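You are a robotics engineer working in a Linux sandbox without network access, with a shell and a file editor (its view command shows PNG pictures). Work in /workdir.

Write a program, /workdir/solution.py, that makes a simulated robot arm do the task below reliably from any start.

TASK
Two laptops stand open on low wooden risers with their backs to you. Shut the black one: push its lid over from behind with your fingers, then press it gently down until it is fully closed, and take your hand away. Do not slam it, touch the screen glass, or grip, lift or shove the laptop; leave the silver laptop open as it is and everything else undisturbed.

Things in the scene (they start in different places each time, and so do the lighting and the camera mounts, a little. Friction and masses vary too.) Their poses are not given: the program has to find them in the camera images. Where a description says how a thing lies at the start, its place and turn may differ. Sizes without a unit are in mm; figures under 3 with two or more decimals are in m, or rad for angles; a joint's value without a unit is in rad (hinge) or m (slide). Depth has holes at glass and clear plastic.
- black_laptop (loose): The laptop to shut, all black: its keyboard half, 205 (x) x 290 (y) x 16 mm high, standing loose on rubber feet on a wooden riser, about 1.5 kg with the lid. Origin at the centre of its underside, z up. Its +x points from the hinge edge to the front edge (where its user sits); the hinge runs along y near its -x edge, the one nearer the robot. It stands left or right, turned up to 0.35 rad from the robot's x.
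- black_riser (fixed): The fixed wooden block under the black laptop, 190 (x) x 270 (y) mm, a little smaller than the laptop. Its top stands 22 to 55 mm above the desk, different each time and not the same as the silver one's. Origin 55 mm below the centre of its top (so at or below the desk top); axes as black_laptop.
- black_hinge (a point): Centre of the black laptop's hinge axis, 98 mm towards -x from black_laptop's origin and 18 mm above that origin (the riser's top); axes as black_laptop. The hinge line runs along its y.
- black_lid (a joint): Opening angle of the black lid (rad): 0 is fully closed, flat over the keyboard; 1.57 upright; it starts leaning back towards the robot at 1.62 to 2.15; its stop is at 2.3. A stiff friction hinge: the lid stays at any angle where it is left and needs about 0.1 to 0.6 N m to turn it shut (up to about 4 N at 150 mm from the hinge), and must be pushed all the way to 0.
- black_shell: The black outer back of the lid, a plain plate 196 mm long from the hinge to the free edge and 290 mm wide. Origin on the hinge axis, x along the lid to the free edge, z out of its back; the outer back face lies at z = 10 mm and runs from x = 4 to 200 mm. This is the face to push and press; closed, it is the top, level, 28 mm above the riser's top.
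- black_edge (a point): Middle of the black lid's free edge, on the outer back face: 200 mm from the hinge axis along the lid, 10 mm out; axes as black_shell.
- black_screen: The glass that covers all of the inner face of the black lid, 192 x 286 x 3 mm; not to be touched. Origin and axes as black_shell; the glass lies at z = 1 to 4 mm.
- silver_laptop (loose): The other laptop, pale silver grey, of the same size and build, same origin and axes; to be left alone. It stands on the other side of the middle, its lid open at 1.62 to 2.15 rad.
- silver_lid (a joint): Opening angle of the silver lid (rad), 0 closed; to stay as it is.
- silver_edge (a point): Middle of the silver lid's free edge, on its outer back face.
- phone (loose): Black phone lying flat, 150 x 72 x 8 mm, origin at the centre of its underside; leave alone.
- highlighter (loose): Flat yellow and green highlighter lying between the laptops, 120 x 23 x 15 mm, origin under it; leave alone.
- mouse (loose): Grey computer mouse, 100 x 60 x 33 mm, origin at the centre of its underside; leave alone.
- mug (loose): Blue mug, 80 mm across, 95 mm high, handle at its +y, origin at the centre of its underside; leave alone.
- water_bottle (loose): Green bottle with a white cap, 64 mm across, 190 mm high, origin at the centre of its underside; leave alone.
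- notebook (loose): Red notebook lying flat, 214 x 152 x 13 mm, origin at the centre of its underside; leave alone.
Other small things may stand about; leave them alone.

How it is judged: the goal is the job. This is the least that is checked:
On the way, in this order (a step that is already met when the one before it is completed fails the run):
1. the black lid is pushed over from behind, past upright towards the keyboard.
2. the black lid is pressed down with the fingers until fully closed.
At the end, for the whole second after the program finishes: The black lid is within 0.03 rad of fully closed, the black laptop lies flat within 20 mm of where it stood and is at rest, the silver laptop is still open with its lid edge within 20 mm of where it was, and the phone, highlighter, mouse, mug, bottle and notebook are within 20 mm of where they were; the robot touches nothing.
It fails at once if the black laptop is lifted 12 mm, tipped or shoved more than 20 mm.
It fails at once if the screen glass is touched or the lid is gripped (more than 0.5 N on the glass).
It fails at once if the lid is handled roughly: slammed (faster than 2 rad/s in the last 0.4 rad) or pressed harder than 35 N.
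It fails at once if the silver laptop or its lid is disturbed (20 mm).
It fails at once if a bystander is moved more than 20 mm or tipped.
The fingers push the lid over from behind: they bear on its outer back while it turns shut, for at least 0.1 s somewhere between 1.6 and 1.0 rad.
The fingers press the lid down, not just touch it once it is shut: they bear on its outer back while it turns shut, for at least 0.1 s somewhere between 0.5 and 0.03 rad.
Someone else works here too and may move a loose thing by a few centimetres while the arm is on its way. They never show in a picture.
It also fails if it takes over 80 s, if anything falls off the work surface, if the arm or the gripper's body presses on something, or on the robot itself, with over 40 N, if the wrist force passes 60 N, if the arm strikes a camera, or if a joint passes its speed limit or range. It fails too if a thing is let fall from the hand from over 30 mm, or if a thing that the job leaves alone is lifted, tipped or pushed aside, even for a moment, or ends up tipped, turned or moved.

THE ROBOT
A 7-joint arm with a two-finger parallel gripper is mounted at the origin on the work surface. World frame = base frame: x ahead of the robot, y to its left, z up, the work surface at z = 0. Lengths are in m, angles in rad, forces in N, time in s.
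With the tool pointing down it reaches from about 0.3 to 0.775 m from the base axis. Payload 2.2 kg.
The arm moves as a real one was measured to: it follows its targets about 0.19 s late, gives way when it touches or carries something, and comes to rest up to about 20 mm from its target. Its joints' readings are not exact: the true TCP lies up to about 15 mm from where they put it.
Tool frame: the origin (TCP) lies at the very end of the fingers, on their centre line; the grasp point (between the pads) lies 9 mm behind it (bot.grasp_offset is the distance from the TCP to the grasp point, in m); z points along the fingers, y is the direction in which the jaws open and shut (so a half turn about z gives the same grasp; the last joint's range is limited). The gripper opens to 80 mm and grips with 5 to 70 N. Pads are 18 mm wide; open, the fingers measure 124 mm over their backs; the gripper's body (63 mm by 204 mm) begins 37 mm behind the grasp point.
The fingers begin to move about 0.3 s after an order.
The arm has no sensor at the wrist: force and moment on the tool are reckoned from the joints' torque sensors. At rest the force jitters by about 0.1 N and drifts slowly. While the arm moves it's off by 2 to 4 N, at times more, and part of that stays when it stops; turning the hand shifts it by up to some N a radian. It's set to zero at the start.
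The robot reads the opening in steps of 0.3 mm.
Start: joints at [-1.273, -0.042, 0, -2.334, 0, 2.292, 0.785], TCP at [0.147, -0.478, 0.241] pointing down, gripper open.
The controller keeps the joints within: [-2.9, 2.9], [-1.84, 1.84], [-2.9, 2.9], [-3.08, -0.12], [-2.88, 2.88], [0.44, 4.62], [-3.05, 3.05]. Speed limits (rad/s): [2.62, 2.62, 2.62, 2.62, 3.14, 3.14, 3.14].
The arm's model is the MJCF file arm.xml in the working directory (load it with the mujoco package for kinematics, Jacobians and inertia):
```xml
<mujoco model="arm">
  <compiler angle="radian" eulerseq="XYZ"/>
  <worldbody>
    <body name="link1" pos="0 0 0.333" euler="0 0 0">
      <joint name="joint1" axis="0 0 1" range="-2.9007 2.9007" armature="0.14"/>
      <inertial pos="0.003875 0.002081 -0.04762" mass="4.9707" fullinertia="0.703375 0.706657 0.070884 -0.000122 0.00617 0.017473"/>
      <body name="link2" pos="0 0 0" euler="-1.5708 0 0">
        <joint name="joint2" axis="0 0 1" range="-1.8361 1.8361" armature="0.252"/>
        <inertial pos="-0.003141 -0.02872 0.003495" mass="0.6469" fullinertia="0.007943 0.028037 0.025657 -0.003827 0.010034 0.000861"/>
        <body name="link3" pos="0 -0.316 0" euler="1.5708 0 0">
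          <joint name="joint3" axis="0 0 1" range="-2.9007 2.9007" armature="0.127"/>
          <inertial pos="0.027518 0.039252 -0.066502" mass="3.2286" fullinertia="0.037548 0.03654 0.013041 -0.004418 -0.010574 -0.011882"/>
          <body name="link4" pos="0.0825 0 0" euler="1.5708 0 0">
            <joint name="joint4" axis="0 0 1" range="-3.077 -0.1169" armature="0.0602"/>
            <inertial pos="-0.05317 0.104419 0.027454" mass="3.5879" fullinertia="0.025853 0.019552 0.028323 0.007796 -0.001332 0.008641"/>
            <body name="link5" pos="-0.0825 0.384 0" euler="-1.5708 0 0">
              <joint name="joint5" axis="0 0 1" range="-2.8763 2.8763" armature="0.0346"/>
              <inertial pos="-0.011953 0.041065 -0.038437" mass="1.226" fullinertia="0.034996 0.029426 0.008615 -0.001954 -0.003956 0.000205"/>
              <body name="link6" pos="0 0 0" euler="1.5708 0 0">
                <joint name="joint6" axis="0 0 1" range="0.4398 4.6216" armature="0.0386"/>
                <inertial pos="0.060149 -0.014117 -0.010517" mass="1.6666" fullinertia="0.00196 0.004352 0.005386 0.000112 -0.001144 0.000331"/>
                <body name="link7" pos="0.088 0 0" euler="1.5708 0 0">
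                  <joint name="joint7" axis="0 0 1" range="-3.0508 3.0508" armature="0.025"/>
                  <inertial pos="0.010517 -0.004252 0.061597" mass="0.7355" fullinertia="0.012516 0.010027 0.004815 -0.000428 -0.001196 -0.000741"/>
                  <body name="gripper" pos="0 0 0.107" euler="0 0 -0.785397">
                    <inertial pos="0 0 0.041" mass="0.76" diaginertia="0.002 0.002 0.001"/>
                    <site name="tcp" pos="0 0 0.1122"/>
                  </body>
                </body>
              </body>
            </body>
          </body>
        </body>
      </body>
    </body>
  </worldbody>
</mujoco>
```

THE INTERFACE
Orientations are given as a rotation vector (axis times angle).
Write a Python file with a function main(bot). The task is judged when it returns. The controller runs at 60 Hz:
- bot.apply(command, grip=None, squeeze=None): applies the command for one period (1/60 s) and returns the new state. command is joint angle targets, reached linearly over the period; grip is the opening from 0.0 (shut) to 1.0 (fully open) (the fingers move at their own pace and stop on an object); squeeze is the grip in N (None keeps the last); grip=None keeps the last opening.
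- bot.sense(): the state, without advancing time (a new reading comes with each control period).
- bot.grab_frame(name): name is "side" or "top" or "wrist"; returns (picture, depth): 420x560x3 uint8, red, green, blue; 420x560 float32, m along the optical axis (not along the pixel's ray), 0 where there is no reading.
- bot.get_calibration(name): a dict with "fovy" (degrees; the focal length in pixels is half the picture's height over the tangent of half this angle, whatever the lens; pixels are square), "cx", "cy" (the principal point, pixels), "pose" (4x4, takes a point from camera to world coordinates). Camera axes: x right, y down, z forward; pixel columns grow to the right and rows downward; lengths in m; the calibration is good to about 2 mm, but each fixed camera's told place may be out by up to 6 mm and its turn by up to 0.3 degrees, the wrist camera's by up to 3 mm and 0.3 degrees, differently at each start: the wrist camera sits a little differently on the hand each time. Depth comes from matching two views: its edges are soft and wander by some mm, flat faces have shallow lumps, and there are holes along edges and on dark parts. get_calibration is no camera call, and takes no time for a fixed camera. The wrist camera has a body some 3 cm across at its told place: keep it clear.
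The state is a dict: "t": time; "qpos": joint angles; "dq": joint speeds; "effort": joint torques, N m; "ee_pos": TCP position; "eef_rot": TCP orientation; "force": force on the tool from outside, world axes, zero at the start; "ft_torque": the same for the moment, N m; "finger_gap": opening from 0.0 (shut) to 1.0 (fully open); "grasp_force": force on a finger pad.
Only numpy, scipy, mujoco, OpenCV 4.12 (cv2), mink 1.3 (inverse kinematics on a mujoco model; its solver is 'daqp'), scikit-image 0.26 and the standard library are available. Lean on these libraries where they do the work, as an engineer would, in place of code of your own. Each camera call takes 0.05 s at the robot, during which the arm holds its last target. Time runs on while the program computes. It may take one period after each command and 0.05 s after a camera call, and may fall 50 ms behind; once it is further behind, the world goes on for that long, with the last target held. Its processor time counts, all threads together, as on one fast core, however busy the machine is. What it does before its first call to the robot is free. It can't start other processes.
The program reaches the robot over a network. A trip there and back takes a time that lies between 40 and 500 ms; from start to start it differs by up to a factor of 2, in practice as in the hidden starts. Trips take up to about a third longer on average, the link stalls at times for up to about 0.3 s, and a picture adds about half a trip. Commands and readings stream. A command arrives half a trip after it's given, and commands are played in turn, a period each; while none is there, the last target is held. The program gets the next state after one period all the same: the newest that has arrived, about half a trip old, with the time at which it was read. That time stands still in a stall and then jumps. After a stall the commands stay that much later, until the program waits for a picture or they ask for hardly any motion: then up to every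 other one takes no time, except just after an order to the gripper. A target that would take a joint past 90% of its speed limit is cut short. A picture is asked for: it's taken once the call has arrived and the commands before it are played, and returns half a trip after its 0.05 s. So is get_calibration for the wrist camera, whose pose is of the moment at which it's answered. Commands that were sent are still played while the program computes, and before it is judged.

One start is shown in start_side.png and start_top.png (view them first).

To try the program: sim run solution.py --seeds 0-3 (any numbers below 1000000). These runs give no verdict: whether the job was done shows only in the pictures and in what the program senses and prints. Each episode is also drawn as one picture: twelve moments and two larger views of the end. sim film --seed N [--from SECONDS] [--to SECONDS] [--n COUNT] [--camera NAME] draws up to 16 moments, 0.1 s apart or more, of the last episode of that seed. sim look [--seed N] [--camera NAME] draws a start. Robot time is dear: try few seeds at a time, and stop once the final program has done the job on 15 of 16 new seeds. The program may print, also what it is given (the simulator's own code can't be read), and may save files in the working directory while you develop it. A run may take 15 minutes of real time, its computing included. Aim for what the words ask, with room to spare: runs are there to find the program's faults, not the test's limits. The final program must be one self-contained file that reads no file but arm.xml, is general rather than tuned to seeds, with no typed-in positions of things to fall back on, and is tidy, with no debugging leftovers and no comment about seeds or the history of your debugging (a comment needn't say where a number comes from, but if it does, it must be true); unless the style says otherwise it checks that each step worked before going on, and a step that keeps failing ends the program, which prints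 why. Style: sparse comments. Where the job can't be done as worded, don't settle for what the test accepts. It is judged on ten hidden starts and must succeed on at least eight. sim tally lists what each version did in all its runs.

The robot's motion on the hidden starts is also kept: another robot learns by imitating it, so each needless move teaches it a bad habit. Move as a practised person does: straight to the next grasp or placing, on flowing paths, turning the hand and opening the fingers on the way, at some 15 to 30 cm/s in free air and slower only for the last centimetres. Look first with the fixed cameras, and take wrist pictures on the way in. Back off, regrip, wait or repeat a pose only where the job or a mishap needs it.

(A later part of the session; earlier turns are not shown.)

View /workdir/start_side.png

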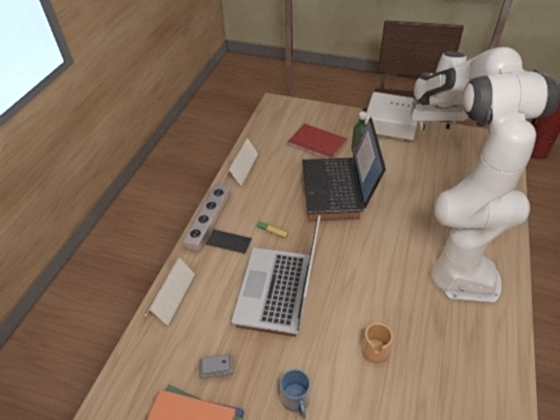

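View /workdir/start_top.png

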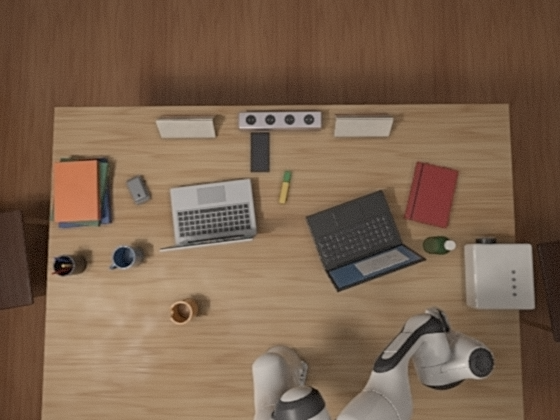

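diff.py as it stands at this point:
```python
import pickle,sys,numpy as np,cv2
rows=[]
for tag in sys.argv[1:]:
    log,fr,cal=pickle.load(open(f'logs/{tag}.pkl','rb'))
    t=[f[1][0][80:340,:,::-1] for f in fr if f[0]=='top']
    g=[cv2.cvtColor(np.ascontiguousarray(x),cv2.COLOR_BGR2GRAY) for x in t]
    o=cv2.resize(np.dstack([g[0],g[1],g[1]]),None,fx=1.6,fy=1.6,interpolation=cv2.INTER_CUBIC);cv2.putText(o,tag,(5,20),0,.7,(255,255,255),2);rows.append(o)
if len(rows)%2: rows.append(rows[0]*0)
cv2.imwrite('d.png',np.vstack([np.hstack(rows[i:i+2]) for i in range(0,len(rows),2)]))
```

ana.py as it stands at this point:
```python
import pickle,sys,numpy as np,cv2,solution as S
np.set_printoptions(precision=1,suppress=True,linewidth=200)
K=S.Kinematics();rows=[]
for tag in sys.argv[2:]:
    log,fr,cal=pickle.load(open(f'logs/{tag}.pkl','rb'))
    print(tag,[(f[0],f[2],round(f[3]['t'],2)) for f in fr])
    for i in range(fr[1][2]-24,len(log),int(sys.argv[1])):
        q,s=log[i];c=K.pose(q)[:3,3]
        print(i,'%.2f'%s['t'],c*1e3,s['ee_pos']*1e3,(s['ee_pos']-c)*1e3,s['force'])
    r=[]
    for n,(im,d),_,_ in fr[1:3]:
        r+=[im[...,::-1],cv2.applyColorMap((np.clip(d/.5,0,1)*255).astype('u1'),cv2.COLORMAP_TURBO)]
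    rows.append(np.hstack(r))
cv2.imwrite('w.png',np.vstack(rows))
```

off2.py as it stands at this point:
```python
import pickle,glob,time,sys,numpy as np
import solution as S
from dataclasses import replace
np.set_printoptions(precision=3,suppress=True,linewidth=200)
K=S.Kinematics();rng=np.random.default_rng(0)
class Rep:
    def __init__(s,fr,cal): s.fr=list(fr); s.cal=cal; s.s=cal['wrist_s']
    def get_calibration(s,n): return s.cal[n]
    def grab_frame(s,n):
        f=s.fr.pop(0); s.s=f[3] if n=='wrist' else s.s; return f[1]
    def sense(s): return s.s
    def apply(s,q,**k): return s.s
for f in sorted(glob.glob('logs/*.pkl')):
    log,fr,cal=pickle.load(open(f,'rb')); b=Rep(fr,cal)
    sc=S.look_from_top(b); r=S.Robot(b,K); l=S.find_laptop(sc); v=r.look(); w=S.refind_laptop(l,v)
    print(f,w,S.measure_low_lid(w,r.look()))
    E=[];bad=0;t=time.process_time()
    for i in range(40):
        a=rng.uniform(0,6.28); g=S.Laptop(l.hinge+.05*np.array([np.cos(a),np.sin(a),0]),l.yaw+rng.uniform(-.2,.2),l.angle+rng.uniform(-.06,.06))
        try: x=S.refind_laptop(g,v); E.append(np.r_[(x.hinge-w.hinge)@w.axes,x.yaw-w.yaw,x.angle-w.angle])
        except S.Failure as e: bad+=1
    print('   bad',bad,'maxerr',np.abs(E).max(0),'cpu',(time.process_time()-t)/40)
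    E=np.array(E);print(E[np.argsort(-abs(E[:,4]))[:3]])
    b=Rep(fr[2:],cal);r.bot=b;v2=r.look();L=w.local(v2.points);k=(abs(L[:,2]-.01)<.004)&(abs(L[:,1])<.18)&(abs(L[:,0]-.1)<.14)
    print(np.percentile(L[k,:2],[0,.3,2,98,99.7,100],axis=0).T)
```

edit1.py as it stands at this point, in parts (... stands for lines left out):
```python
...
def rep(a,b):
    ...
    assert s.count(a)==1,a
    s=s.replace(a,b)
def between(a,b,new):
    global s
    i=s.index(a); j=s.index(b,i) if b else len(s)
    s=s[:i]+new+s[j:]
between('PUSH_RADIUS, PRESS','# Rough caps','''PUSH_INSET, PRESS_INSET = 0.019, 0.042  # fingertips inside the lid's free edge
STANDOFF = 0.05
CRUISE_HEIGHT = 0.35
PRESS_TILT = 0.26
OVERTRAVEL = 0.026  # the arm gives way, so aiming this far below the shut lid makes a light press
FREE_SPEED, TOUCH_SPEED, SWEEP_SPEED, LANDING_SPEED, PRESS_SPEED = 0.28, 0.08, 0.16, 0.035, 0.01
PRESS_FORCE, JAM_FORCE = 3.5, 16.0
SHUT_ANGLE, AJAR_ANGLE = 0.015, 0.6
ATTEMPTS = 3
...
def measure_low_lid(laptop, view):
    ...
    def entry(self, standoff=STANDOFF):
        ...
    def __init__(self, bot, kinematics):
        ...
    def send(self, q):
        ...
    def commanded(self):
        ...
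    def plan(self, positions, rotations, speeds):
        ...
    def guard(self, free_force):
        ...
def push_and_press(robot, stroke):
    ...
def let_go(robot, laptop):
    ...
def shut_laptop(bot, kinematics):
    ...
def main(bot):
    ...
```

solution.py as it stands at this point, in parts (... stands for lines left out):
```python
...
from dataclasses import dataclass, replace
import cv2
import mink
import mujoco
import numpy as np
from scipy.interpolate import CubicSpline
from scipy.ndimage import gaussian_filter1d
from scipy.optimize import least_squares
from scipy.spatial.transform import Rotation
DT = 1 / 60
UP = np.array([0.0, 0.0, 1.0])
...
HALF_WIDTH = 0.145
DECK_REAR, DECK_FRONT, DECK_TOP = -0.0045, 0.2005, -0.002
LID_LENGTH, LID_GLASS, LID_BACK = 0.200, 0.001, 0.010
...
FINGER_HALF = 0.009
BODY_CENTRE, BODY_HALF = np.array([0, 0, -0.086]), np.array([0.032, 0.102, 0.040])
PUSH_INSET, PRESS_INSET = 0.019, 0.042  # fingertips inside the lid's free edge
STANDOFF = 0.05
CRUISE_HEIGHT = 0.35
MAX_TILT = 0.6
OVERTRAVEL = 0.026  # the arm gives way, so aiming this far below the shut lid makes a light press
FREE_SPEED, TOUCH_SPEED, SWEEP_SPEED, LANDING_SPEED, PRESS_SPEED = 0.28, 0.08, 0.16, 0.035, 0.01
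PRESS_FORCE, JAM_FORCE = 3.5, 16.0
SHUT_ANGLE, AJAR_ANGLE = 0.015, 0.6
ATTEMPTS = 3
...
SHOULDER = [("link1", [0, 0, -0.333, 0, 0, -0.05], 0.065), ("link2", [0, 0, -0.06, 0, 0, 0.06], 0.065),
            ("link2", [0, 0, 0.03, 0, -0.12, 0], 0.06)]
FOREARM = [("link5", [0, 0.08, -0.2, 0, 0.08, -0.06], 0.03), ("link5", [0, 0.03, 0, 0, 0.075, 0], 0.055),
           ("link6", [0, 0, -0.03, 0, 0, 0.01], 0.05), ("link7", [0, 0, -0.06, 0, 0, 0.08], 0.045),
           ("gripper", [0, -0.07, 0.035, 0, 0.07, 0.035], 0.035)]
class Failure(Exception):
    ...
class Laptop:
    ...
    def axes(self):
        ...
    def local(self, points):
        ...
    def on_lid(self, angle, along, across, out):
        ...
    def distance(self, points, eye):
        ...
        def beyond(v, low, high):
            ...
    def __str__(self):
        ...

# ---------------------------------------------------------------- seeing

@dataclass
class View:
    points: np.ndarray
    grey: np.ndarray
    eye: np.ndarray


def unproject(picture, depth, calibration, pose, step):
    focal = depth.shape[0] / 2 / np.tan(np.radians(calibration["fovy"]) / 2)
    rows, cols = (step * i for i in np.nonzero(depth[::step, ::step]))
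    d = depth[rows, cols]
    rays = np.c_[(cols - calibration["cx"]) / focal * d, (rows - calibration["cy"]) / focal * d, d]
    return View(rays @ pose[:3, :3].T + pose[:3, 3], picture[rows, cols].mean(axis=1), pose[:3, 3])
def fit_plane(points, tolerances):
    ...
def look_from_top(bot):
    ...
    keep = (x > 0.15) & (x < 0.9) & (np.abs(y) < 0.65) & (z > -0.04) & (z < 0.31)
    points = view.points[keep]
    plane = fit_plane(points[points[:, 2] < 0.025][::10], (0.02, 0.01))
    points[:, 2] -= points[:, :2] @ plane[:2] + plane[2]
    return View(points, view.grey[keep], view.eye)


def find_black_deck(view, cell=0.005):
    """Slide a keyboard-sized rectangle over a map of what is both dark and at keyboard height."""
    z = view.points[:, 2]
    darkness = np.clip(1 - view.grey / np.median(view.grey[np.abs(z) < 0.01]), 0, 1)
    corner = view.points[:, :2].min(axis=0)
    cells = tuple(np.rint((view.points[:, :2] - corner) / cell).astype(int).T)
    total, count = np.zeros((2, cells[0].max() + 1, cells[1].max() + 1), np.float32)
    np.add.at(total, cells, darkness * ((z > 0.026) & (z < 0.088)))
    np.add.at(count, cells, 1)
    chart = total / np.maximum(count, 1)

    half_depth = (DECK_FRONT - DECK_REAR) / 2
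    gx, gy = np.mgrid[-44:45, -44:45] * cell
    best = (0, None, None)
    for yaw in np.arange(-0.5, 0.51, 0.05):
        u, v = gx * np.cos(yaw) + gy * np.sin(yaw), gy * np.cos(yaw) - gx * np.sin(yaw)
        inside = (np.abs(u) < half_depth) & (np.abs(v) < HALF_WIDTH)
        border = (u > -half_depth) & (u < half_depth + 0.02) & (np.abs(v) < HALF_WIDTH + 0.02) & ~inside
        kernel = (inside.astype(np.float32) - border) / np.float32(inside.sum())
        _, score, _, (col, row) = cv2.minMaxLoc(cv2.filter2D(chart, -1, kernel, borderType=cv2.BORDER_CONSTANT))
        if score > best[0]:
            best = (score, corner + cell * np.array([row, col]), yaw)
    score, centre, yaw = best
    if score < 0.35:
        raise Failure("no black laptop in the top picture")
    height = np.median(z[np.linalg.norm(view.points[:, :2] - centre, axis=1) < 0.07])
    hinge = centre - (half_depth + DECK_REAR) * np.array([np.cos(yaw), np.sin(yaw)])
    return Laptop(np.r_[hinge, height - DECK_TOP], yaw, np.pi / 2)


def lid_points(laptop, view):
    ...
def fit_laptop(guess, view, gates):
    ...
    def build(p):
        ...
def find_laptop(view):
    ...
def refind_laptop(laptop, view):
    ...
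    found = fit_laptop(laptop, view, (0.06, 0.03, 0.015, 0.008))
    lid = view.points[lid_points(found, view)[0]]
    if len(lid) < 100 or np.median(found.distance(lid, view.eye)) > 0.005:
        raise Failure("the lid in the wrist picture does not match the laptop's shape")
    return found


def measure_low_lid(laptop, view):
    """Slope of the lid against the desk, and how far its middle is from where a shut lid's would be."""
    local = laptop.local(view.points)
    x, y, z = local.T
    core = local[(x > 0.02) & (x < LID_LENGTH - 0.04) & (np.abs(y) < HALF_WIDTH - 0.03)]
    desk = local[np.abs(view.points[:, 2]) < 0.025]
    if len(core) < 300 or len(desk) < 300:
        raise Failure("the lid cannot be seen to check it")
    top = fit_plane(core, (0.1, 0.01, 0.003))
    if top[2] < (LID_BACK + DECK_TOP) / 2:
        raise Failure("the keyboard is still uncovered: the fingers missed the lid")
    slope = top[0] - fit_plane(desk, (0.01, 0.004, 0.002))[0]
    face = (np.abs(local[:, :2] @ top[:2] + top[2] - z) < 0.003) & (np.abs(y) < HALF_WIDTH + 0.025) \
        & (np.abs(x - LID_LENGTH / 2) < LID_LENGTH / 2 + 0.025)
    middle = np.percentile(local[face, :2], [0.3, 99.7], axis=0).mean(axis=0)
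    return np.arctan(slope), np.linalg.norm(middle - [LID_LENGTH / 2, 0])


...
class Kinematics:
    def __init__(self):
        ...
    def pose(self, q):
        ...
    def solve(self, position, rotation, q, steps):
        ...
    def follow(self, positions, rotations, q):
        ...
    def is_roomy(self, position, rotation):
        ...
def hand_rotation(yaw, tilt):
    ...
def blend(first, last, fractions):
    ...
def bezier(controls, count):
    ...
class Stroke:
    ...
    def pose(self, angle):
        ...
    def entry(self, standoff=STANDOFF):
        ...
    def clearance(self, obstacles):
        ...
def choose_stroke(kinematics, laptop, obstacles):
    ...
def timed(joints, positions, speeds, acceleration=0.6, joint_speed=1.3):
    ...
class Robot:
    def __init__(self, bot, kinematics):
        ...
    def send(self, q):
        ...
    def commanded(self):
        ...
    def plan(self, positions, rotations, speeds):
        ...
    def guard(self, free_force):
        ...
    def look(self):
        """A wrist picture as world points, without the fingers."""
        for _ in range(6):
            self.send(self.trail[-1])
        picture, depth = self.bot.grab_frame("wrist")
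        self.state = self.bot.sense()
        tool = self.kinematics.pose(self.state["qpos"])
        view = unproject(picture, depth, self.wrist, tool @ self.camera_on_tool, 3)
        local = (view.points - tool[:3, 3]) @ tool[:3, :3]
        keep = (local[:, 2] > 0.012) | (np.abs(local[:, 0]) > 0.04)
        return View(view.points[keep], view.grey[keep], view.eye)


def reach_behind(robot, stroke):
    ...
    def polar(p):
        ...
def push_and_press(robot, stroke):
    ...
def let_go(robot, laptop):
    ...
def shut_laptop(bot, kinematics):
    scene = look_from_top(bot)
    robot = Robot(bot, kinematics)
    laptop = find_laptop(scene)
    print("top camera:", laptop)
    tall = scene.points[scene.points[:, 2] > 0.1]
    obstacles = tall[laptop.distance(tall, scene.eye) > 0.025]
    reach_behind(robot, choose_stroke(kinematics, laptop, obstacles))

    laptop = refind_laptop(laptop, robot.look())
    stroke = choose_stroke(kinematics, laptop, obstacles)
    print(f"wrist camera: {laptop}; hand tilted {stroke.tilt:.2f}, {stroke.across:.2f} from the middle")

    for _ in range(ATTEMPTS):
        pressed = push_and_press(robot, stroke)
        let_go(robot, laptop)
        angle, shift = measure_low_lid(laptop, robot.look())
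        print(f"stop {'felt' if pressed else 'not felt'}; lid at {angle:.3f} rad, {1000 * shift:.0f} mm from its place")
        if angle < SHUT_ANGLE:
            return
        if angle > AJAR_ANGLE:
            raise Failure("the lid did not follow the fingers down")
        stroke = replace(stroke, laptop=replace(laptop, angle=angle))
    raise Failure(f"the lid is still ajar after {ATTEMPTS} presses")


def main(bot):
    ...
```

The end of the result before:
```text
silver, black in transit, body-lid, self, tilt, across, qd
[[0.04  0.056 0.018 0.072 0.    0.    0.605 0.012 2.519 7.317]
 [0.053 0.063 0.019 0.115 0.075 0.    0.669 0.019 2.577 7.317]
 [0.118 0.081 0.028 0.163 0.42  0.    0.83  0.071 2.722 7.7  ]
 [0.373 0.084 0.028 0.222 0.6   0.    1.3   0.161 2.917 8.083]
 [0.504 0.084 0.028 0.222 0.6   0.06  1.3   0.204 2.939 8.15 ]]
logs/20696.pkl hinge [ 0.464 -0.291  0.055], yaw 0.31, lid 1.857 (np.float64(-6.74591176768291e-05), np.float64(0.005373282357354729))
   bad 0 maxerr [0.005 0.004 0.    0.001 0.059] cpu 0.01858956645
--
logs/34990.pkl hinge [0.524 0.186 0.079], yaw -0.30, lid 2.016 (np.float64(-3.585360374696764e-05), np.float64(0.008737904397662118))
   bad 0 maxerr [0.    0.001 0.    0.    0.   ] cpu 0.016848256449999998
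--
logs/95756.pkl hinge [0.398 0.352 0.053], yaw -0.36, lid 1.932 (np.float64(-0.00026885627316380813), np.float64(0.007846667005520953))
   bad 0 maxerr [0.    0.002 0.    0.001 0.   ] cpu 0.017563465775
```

```bash
cd /workdir; sim run dev.py --seeds 3-10 | tee r1.txt; python diff.py $(grep tag r1.txt | awk '{print $2}'); python ana.py 1000 $(grep tag r1.txt | awk '{print $2}') >/dev/null; python -c "
import cv2,numpy as np;a=cv2.imread('w.png');a=np.hstack([a[:,:560],a[:,1120:1680]]);cv2.imwrite('w.png',np.hstack([a[:1680],a[1680:]]))"; OMP_NUM_THREADS=1 python off2.py | grep -A1 logs
```

View /workdir/d.png

View /workdir/w.png

```text
seed 3: ran (14.02 s, 0.12 s of it while the program computed)
  peaks (forces smoothed over 0.04 s; joint_speed as a share of its limit): {'wrist_N': 11.32, 'joint_speed': 0.32}
  printed:
    top camera: hinge [ 0.529 -0.289  0.064], yaw 0.07, lid 1.997
    wrist camera: hinge [ 0.528 -0.291  0.081], yaw 0.06, lid 1.989; hand tilted 0.53, 0.00 from the middle
    stop felt; lid at -0.000 rad, 5 mm from its place
    the black laptop is shut
    tag 65287
seed 4: ran (17.57 s, 0.12 s of it while the program computed)
  peaks (forces smoothed over 0.04 s; joint_speed as a share of its limit): {'wrist_N': 12.69, 'joint_speed': 0.26}
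  printed:
    top camera: hinge [0.514 0.382 0.071], yaw -0.29, lid 2.127
    wrist camera: hinge [0.525 0.391 0.084], yaw -0.31, lid 2.135; hand tilted 0.60, 0.00 from the middle
    stopped: the keyboard is still uncovered: the fingers missed the lid
    tag 31256
seed 5: ran (12.87 s, 0.12 s of it while the program computed)
  peaks (forces smoothed over 0.04 s; joint_speed as a share of its limit): {'wrist_N': 10.66, 'joint_speed': 0.27}
  printed:
    top camera: hinge [ 0.439 -0.241  0.056], yaw -0.16, lid 1.902
    wrist camera: hinge [ 0.447 -0.247  0.07 ], yaw -0.15, lid 1.923; hand tilted 0.45, 0.00 from the middle
    stop felt; lid at 0.000 rad, 4 mm from its place
    the black laptop is shut
    tag 20229
seed 6: ran (14.16 s, 0.12 s of it while the program computed)
  peaks (forces smoothed over 0.04 s; joint_speed as a share of its limit): {'wrist_N': 8.96, 'joint_speed': 0.26}
  printed:
    top camera: hinge [0.48  0.24  0.052], yaw -0.09, lid 1.780
    wrist camera: hinge [0.496 0.247 0.069], yaw -0.09, lid 1.822; hand tilted 0.53, 0.00 from the middle
    stop felt; lid at 0.000 rad, 13 mm from its place
    the black laptop is shut
    tag 91895
seed 7: ran (14.67 s, 0.12 s of it while the program computed)
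  peaks (forces smoothed over 0.04 s; joint_speed as a share of its limit): {'wrist_N': 9.27, 'joint_speed': 0.29}
  printed:
    top camera: hinge [0.491 0.214 0.057], yaw 0.02, lid 1.969
    wrist camera: hinge [0.502 0.221 0.073], yaw 0.00, lid 1.999; hand tilted 0.53, 0.00 from the middle
    stopped: the keyboard is still uncovered: the fingers missed the lid
    tag 88659
seed 8: ran (14.7 s, 0.11 s of it while the program computed)
  peaks (forces smoothed over 0.04 s; joint_speed as a share of its limit): {'wrist_N': 8.79, 'joint_speed': 0.26}
  printed:
    top camera: hinge [0.463 0.259 0.051], yaw 0.19, lid 1.938
    wrist camera: hinge [0.471 0.264 0.067], yaw 0.19, lid 1.978; hand tilted 0.45, 0.00 from the middle
    stop felt; lid at -0.000 rad, 7 mm from its place
    the black laptop is shut
    tag 40224
seed 9: ran (13.27 s, 0.1 s of it while the program computed)
  peaks (forces smoothed over 0.04 s; joint_speed as a share of its limit): {'wrist_N': 10.71, 'joint_speed': 0.33}
  printed:
    top camera: hinge [ 0.488 -0.269  0.044], yaw 0.08, lid 1.924
    wrist camera: hinge [ 0.486 -0.282  0.059], yaw 0.06, lid 1.935; hand tilted 0.53, 0.00 from the middle
    stop felt; lid at -0.000 rad, 6 mm from its place
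    the black laptop is shut
    tag 24355
seed 10: ran (17.4 s, 0.12 s of it while the program computed)
  peaks (forces smoothed over 0.04 s; joint_speed as a share of its limit): {'wrist_N': 11.97, 'joint_speed': 0.25}
  printed:
    top camera: hinge [0.518 0.397 0.065], yaw -0.33, lid 1.840
    wrist camera: hinge [0.53  0.404 0.082], yaw -0.35, lid 1.879; hand tilted 0.60, 0.00 from the middle
    stopped: the keyboard is still uncovered: the fingers missed the lid
    tag 88763
seed 3 drawn, picture: /workdir/pics/film_17_3.png
seed 4 drawn, picture: /workdir/pics/film_17_4.png
seed 5 drawn, picture: /workdir/pics/film_17_5.png
seed 6 drawn, picture: /workdir/pics/film_17_6.png
seed 7 drawn, picture: /workdir/pics/film_17_7.png
seed 8 drawn, picture: /workdir/pics/film_17_8.png
seed 9 drawn, picture: /workdir/pics/film_17_9.png
seed 10 drawn, picture: /workdir/pics/film_17_10.png
8 run
logs/20229.pkl hinge [ 0.447 -0.247  0.07 ], yaw -0.15, lid 1.923 (np.float64(9.900423164735671e-05), np.float64(0.004216688097282714))
   bad 0 maxerr [0. 0. 0. 0. 0.] cpu 0.020447439350000002
--
logs/20696.pkl hinge [ 0.464 -0.291  0.055], yaw 0.31, lid 1.857 (np.float64(-6.74591176768291e-05), np.float64(0.005373282357354729))
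   bad 0 maxerr [0.005 0.007 0.    0.001 0.059] cpu 0.02166832525
--
logs/24355.pkl hinge [ 0.486 -0.282  0.059], yaw 0.06, lid 1.935 (np.float64(-0.0004784346341478315), np.float64(0.006335855100142355))
   bad 0 maxerr [0.    0.001 0.    0.001 0.   ] cpu 0.019755239049999995
Traceback (most recent call last):
  File "/workdir/off2.py", line 16, in <module>
    print(f,w,S.measure_low_lid(w,r.look()))
              ~~~~~~~~~~~~~~~~~^^^^^^^^^^^^
  File "/workdir/solution.py", line 204, in measure_low_lid
    raise Failure("the keyboard is still uncovered: the fingers missed the lid")
solution.Failure: the keyboard is still uncovered: the fingers missed the lid
```

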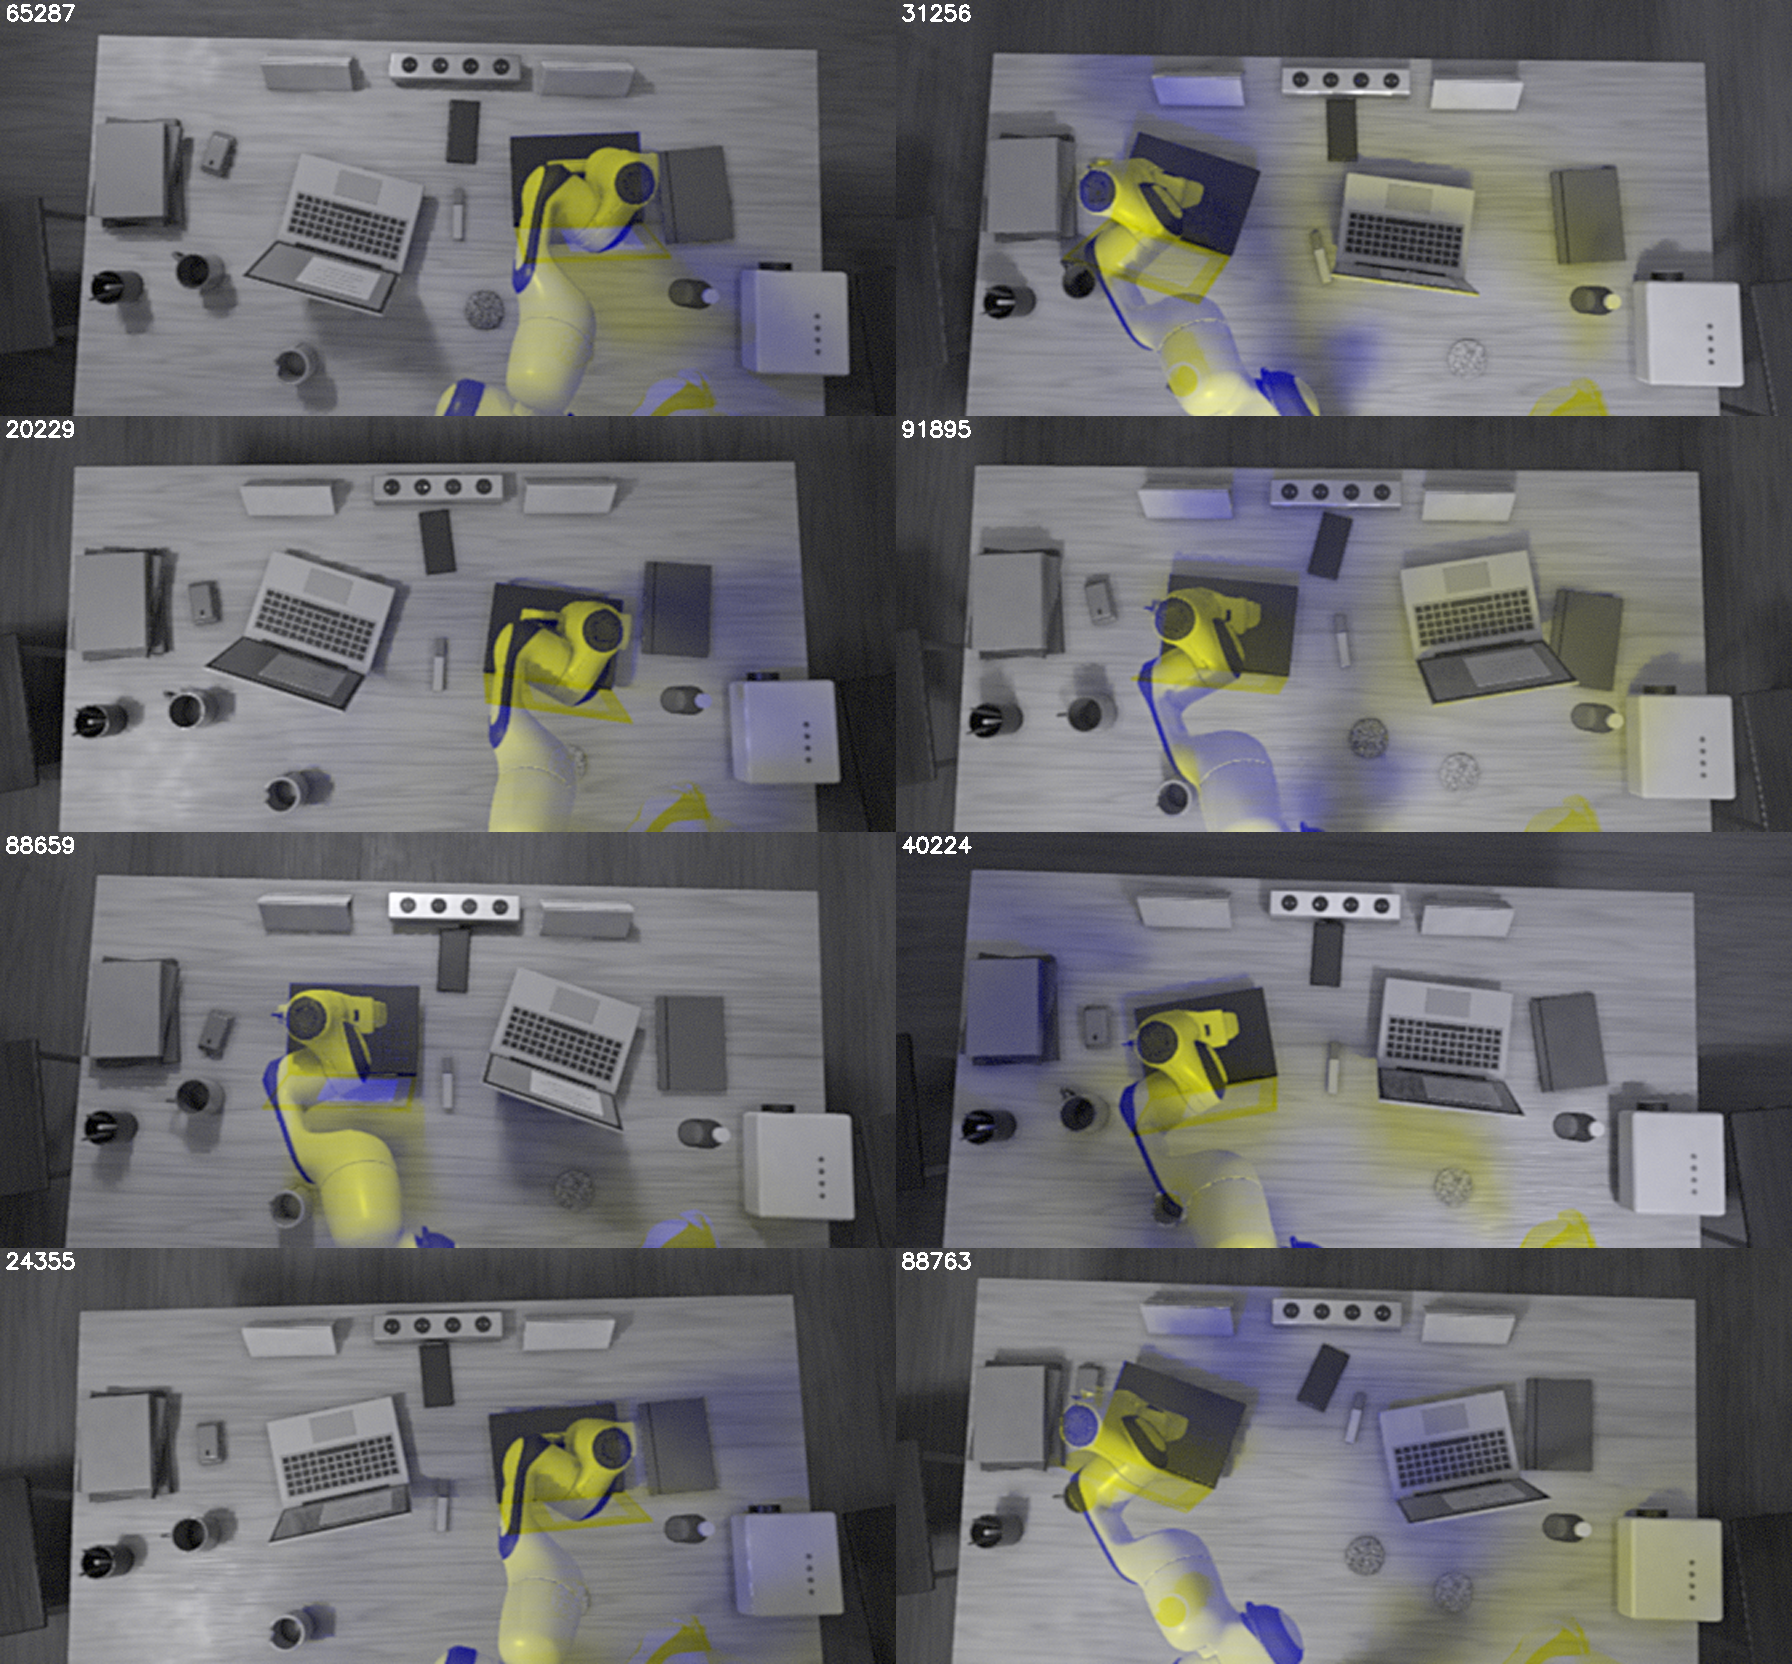

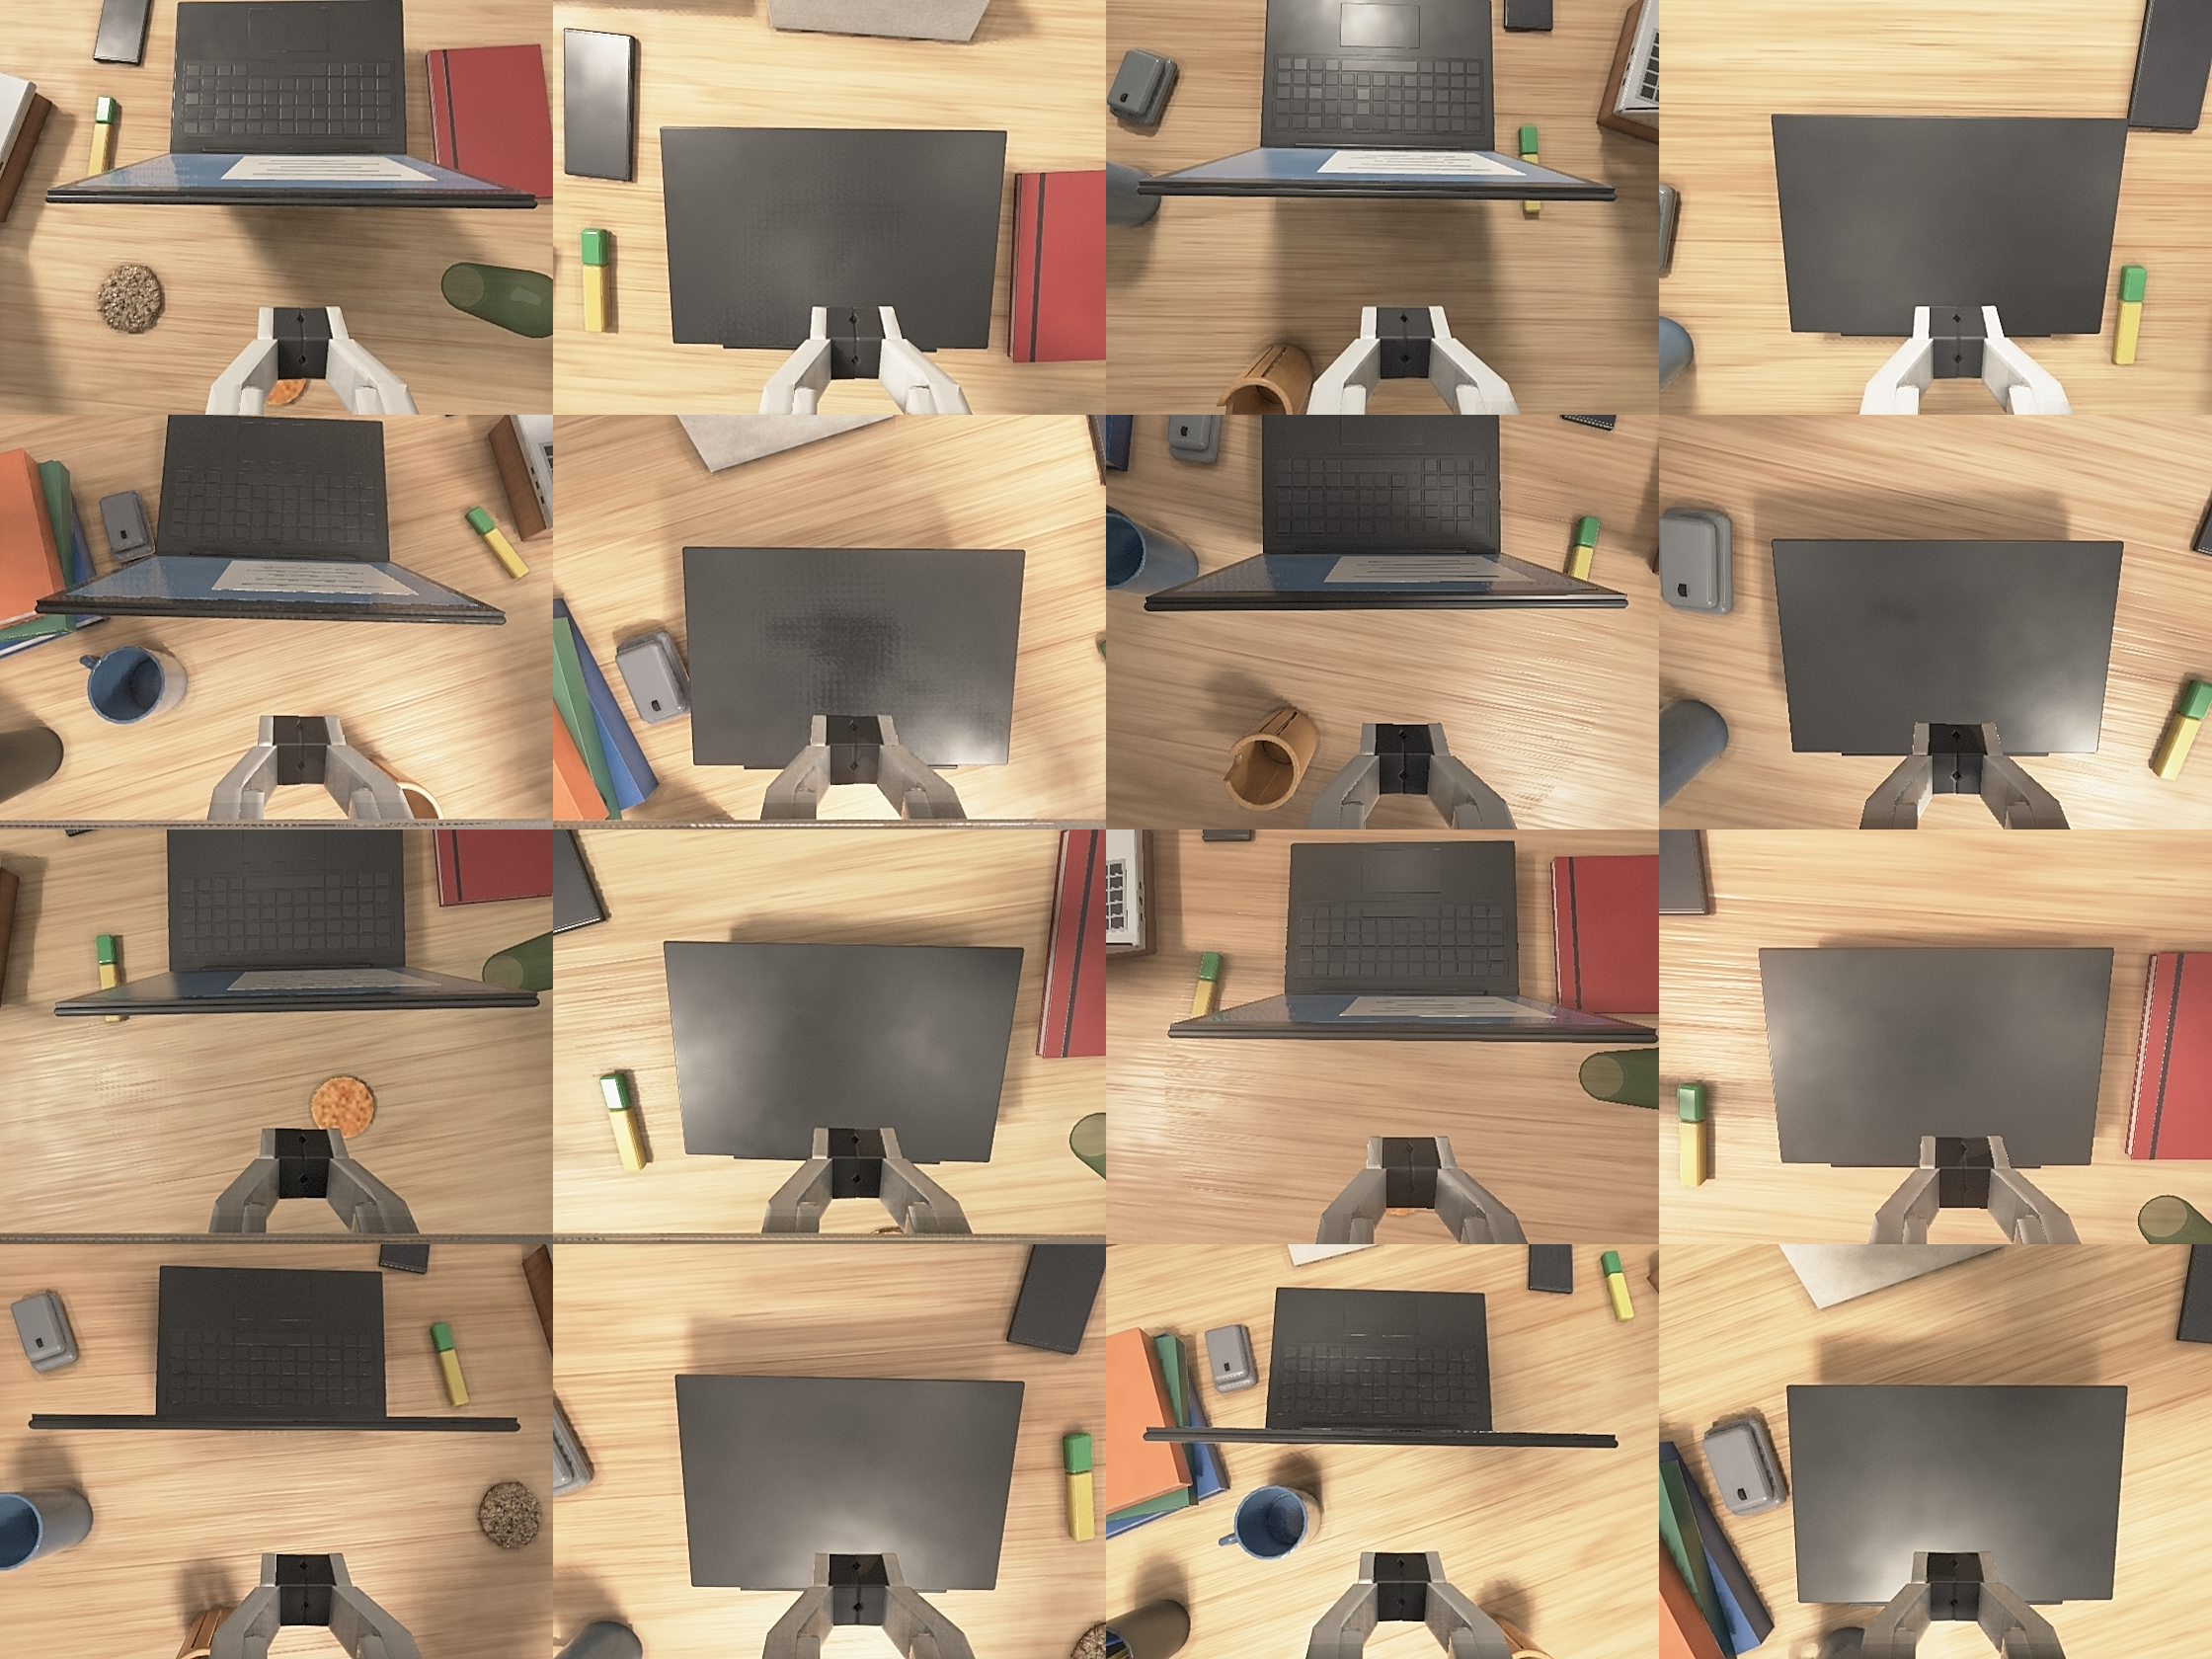

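```bash
cd /workdir; export OMP_NUM_THREADS=1; cat > off4.py <<'E'
exec(open('off2.py').read().split('for f in sorted')[0])
for f in sorted(glob.glob('logs/*.pkl')):
    log,fr,cal=pickle.load(open(f,'rb')); b=Rep(fr,cal)
    sc=S.look_from_top(b); r=S.Robot(b,K); l=S.find_laptop(sc); v=r.look(); w=S.refind_laptop(l,v); v2=r.look()
    o=[]
    for x in(v,v2):
        L=w.local(x.points);d=L[abs(x.points[:,2]-.012)<.03];o.append(S.fit_plane(d,(.015,.005,.002)))
    c=L[(abs(L[:,0]-.1)<.07)&(abs(L[:,1])<.1)];top=S.fit_plane(c,(.1,.01,.003))
    P=np.array([s['ee_pos'] for q,s in log[fr[1][2]:]]);Lp=w.local(P);i=Lp[:,2].argmin();st=S.choose_stroke(K,w,np.zeros((0,3)))
    ang=np.arctan2(Lp[:,2]-0,Lp[:,0])-np.arcsin(.016/.17);rad=np.sqrt(Lp[:,0]**2+Lp[:,2]**2-.016**2);k=np.argmax(ang<w.angle)
    rr=[rad[np.argmax(ang<a)] for a in(w.angle,w.angle-.15,1.57,1.2,.8,.4)]
    print(f[5:10],'desk1',o[0],'desk2',o[1],'lid over desk %.4f'%(top[2]-o[1][2]+o[0][2]),'stall',Lp[i],'dth %.3f'%(w.angle-l.angle),np.array(rr), 'dq',np.abs(fr[1][3]['dq']).max().round(3))
E
python off4.py
```

```text
20229 desk1 [ 0.024 -0.017 -0.059] desk2 [ 0.018 -0.015 -0.062] lid over desk 0.0077 stall [0.154 0.    0.007] dth 0.021 [0.179 0.177 0.175 0.171 0.166 0.16 ] dq 0.03
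20696 desk1 [-0.002 -0.022 -0.045] desk2 [ 0.003 -0.018 -0.044] lid over desk 0.0097 stall [0.162 0.004 0.01 ] dth 0.020 [0.174 0.173 0.172 0.171 0.17  0.162] dq 0.016
24355 desk1 [ 0.013 -0.021 -0.048] desk2 [ 0.014 -0.018 -0.051] lid over desk 0.0085 stall [0.154 0.002 0.007] dth 0.011 [0.178 0.177 0.175 0.172 0.165 0.159] dq 0.004
31256 desk1 [ 0.011  0.027 -0.074] desk2 [ 0.015  0.011 -0.078] lid over desk 0.0084 stall [ 0.155 -0.006  0.01 ] dth 0.009 [0.281 0.176 0.171 0.168 0.164 0.16 ] dq 0.026
34990 desk1 [ 0.021  0.019 -0.069] desk2 [ 0.02   0.007 -0.072] lid over desk 0.0078 stall [ 0.162 -0.004  0.008] dth 0.009 [0.269 0.174 0.171 0.169 0.167 0.162] dq 0.003
40224 desk1 [ 0.026  0.007 -0.053] desk2 [ 0.022 -0.002 -0.055] lid over desk 0.0076 stall [ 0.154 -0.001  0.004] dth 0.040 [0.18  0.178 0.174 0.171 0.165 0.159] dq 0.005
65287 desk1 [ 0.01  -0.02  -0.068] desk2 [ 0.006 -0.013 -0.071] lid over desk 0.0087 stall [0.153 0.002 0.007] dth -0.008 [0.179 0.177 0.175 0.172 0.164 0.158] dq 0.003
88659 desk1 [ 0.022  0.011 -0.06 ] desk2 [ 0.021  0.001 -0.065] lid over desk 0.0076 stall [ 0.154 -0.002  0.005] dth 0.030 [0.179 0.177 0.174 0.171 0.164 0.159] dq 0.01
88763 desk1 [ 0.015  0.03  -0.068] desk2 [ 0.019  0.016 -0.072] lid over desk 0.0080 stall [ 0.156 -0.006  0.007] dth 0.039 [0.173 0.171 0.169 0.165 0.162 0.159] dq 0.003
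91895 desk1 [ 0.021  0.018 -0.055] desk2 [ 0.021  0.007 -0.057] lid over desk 0.0077 stall [ 0.155 -0.003  0.004] dth 0.042 [0.176 0.173 0.171 0.165 0.161 0.159] dq 0.011
95756 desk1 [ 0.006  0.032 -0.042] desk2 [ 0.014  0.022 -0.044] lid over desk 0.0088 stall [ 0.163 -0.006  0.008] dth -0.000 [0.172 0.17  0.169 0.168 0.168 0.164] dq 0.028
```

```bash
cd /workdir; export OMP_NUM_THREADS=1; cat > edit3.py <<'E'
exec(open('edit1.py').read().split("between('PUSH_RADIUS")[0])
rep("    eye: np.ndarray\n","    eye: np.ndarray\n    desk: float = 0.0\n")
rep('''def find_black_deck(''','''def level_about(view, pivot):
    """Turn a wrist view about the fingertips until the desk is level; the joint readings leave it askew."""
    low = view.points[np.abs(view.points[:, 2]) < 0.035]
    if len(low) < 300:
        raise Failure("the wrist picture does not show the desk")
    a, b, c = fit_plane(low, (0.015, 0.006, 0.003))
    turn = Rotation.align_vectors([UP], [[-a, -b, 1]])[0]
    points, eye, on_desk = (turn.apply(p - pivot) + pivot for p in (view.points, view.eye, c * UP))
    return View(points, view.grey, eye, on_desk[2])


def find_black_deck(''')
between("def measure_low_lid","    face = (np.abs(local",'''def measure_low_lid(laptop, view, hinge_height):
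    """The lid's angle, and how far its middle is from where a shut lid's would be."""
    local = laptop.local(view.points)
    local[:, 2] = view.points[:, 2] - view.desk - hinge_height
    x, y, z = local.T
    core = local[(x > 0.02) & (x < LID_LENGTH - 0.04) & (np.abs(y) < HALF_WIDTH - 0.03)]
    if len(core) < 300:
        raise Failure("the lid cannot be seen to check it")
    top = fit_plane(core, (0.1, 0.01, 0.003))
    if top @ [LID_LENGTH / 2, 0, 1] < (LID_BACK + DECK_TOP) / 2:
        raise Failure("the keyboard is still uncovered: the fingers missed the lid")
''')
rep("np.arctan(slope)","np.arctan(top[0])")
rep("        return View(view.points[keep], view.grey[keep], view.eye)\n","        return level_about(View(view.points[keep], view.grey[keep], view.eye), tool[:3, 3])\n")
rep("""    laptop = refind_laptop(laptop, robot.look())
    stroke = choose_stroke(kinematics, laptop, obstacles)
""","""    view = robot.look()
    laptop = refind_laptop(replace(laptop, hinge=laptop.hinge + view.desk * UP), view)
    hinge_height = laptop.hinge[2] - view.desk
    stroke = choose_stroke(kinematics, laptop, obstacles + view.desk * UP)
""")
rep("measure_low_lid(laptop, robot.look())","measure_low_lid(laptop, robot.look(), hinge_height)")
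open('solution.py','w').write(s)
E
python edit3.py; sed -i 's/S.measure_low_lid(w,r.look())/np.array(S.measure_low_lid(w,r.look(),w.hinge[2]-v.desk))/; s/g=S.Laptop(l.hinge+/g=S.Laptop(l.hinge+v.desk*S.UP+/' off2.py; python off2.py | grep -A1 logs; python off4.py
for i in $(seq 11 34); do sim look --seed $i --camera top; done | tail -2; ls pics
```

```text
logs/20229.pkl hinge [ 0.442 -0.242  0.064], yaw -0.15, lid 1.893 [0.    0.001]
   bad 0 maxerr [0.    0.002 0.    0.    0.001] cpu 0.02041236655
--
logs/20696.pkl hinge [ 0.464 -0.285  0.055], yaw 0.31, lid 1.862 [-0.     0.003]
   bad 0 maxerr [0.005 0.003 0.    0.001 0.062] cpu 0.02220345935
--
logs/24355.pkl hinge [ 0.483 -0.275  0.056], yaw 0.05, lid 1.918 [-0.     0.002]
   bad 0 maxerr [0. 0. 0. 0. 0.] cpu 0.023039096074999998
--
logs/31256.pkl hinge [0.521 0.387 0.08 ], yaw -0.30, lid 2.122 [0.    0.008]
   bad 0 maxerr [0. 0. 0. 0. 0.] cpu 0.020966622200000007
--
logs/34990.pkl hinge [0.519 0.183 0.075], yaw -0.29, lid 1.990 [-0.     0.006]
   bad 0 maxerr [0.    0.    0.    0.    0.001] cpu 0.022418441599999995
--
logs/40224.pkl hinge [0.465 0.261 0.062], yaw 0.20, lid 1.946 [0.    0.003]
   bad 0 maxerr [0.    0.003 0.    0.001 0.   ] cpu 0.02211664580000001
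--
logs/65287.pkl hinge [ 0.526 -0.29   0.079], yaw 0.05, lid 1.978 [-0.     0.006]
   bad 0 maxerr [0.    0.002 0.    0.    0.   ] cpu 0.021223887974999987
--
logs/88659.pkl hinge [0.496 0.222 0.068], yaw 0.01, lid 1.970 [-0.     0.007]
   bad 0 maxerr [0.    0.003 0.    0.001 0.   ] cpu 0.02131187432499999
--
logs/88763.pkl hinge [0.526 0.4   0.078], yaw -0.33, lid 1.864 [0.001 0.007]
   bad 0 maxerr [0.002 0.007 0.    0.016 0.043] cpu 0.022713402724999998
--
logs/91895.pkl hinge [0.487 0.246 0.064], yaw -0.08, lid 1.781 [0.    0.009]
   bad 0 maxerr [0.    0.006 0.    0.007 0.024] cpu 0.02260401882499998
--
logs/95756.pkl hinge [0.395 0.345 0.052], yaw -0.34, lid 1.927 [-0.     0.004]
   bad 0 maxerr [0.    0.004 0.    0.001 0.   ] cpu 0.023531372650000028
20229 desk1 [ 0.    -0.    -0.057] desk2 [ 0.     0.    -0.055] lid over desk 0.0097 stall [ 0.16  -0.003  0.012] dth -0.009 [0.182 0.181 0.18  0.178 0.174 0.167] dq 0.03
20696 desk1 [-0.    -0.    -0.045] desk2 [-0.    -0.    -0.044] lid over desk 0.0096 stall [ 0.16 -0.    0.01] dth 0.025 [0.174 0.173 0.172 0.171 0.169 0.161] dq 0.016
24355 desk1 [ 0.    -0.    -0.046] desk2 [ 0.    -0.    -0.047] lid over desk 0.0098 stall [ 0.157 -0.004  0.01 ] dth -0.005 [0.18  0.179 0.178 0.176 0.169 0.163] dq 0.004
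31256 desk1 [-0.    -0.    -0.073] desk2 [ 0.    -0.    -0.073] lid over desk 0.0096 stall [ 0.157 -0.004  0.014] dth -0.004 [0.282 0.178 0.175 0.172 0.168 0.163] dq 0.026
34990 desk1 [ 0.     0.    -0.067] desk2 [-0.     0.    -0.065] lid over desk 0.0097 stall [ 0.166 -0.001  0.013] dth -0.017 [0.271 0.177 0.176 0.175 0.174 0.169] dq 0.003
40224 desk1 [ 0.    -0.    -0.051] desk2 [ 0.    -0.    -0.047] lid over desk 0.0097 stall [0.16  0.    0.009] dth 0.009 [0.182 0.181 0.18  0.178 0.174 0.167] dq 0.005
65287 desk1 [ 0.    -0.    -0.066] desk2 [ 0.    -0.    -0.068] lid over desk 0.0098 stall [0.155 0.002 0.009] dth -0.019 [0.18  0.179 0.177 0.175 0.167 0.16 ] dq 0.003
88659 desk1 [-0.     0.    -0.058] desk2 [ 0.     0.    -0.057] lid over desk 0.0097 stall [ 0.159 -0.003  0.01 ] dth 0.001 [0.182 0.18  0.179 0.178 0.172 0.166] dq 0.01
88763 desk1 [-0.     0.    -0.066] desk2 [ 0.    -0.    -0.066] lid over desk 0.0096 stall [ 0.158 -0.003  0.01 ] dth 0.024 [0.176 0.174 0.173 0.169 0.166 0.163] dq 0.003
91895 desk1 [-0.     0.    -0.053] desk2 [ 0.     0.    -0.051] lid over desk 0.0096 stall [ 0.163 -0.003  0.008] dth 0.001 [0.177 0.176 0.175 0.172 0.17  0.169] dq 0.011
95756 desk1 [-0.    -0.    -0.042] desk2 [ 0.    -0.    -0.041] lid over desk 0.0096 stall [ 0.164 -0.001  0.009] dth -0.005 [0.173 0.171 0.171 0.17  0.169 0.165] dq 0.028
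picture: /workdir/pics/look_23.png
picture: /workdir/pics/look_24.png
film_17_10.png
film_17_3.png
film_17_4.png
film_17_5.png
film_17_6.png
film_17_7.png
film_17_8.png
film_17_9.png
film_9_0.png
film_9_1.png
film_9_2.png
look_1.png
look_10.png
look_11.png
look_12.png
look_13.png
look_14.png
look_15.png
look_16.png
look_17.png
look_18.png
look_19.png
look_2.png
look_20.png
look_21.png
look_22.png
look_23.png
look_24.png
look_3.png
look_4.png
look_5.png
look_6.png
look_7.png
look_8.png
look_9.png
```

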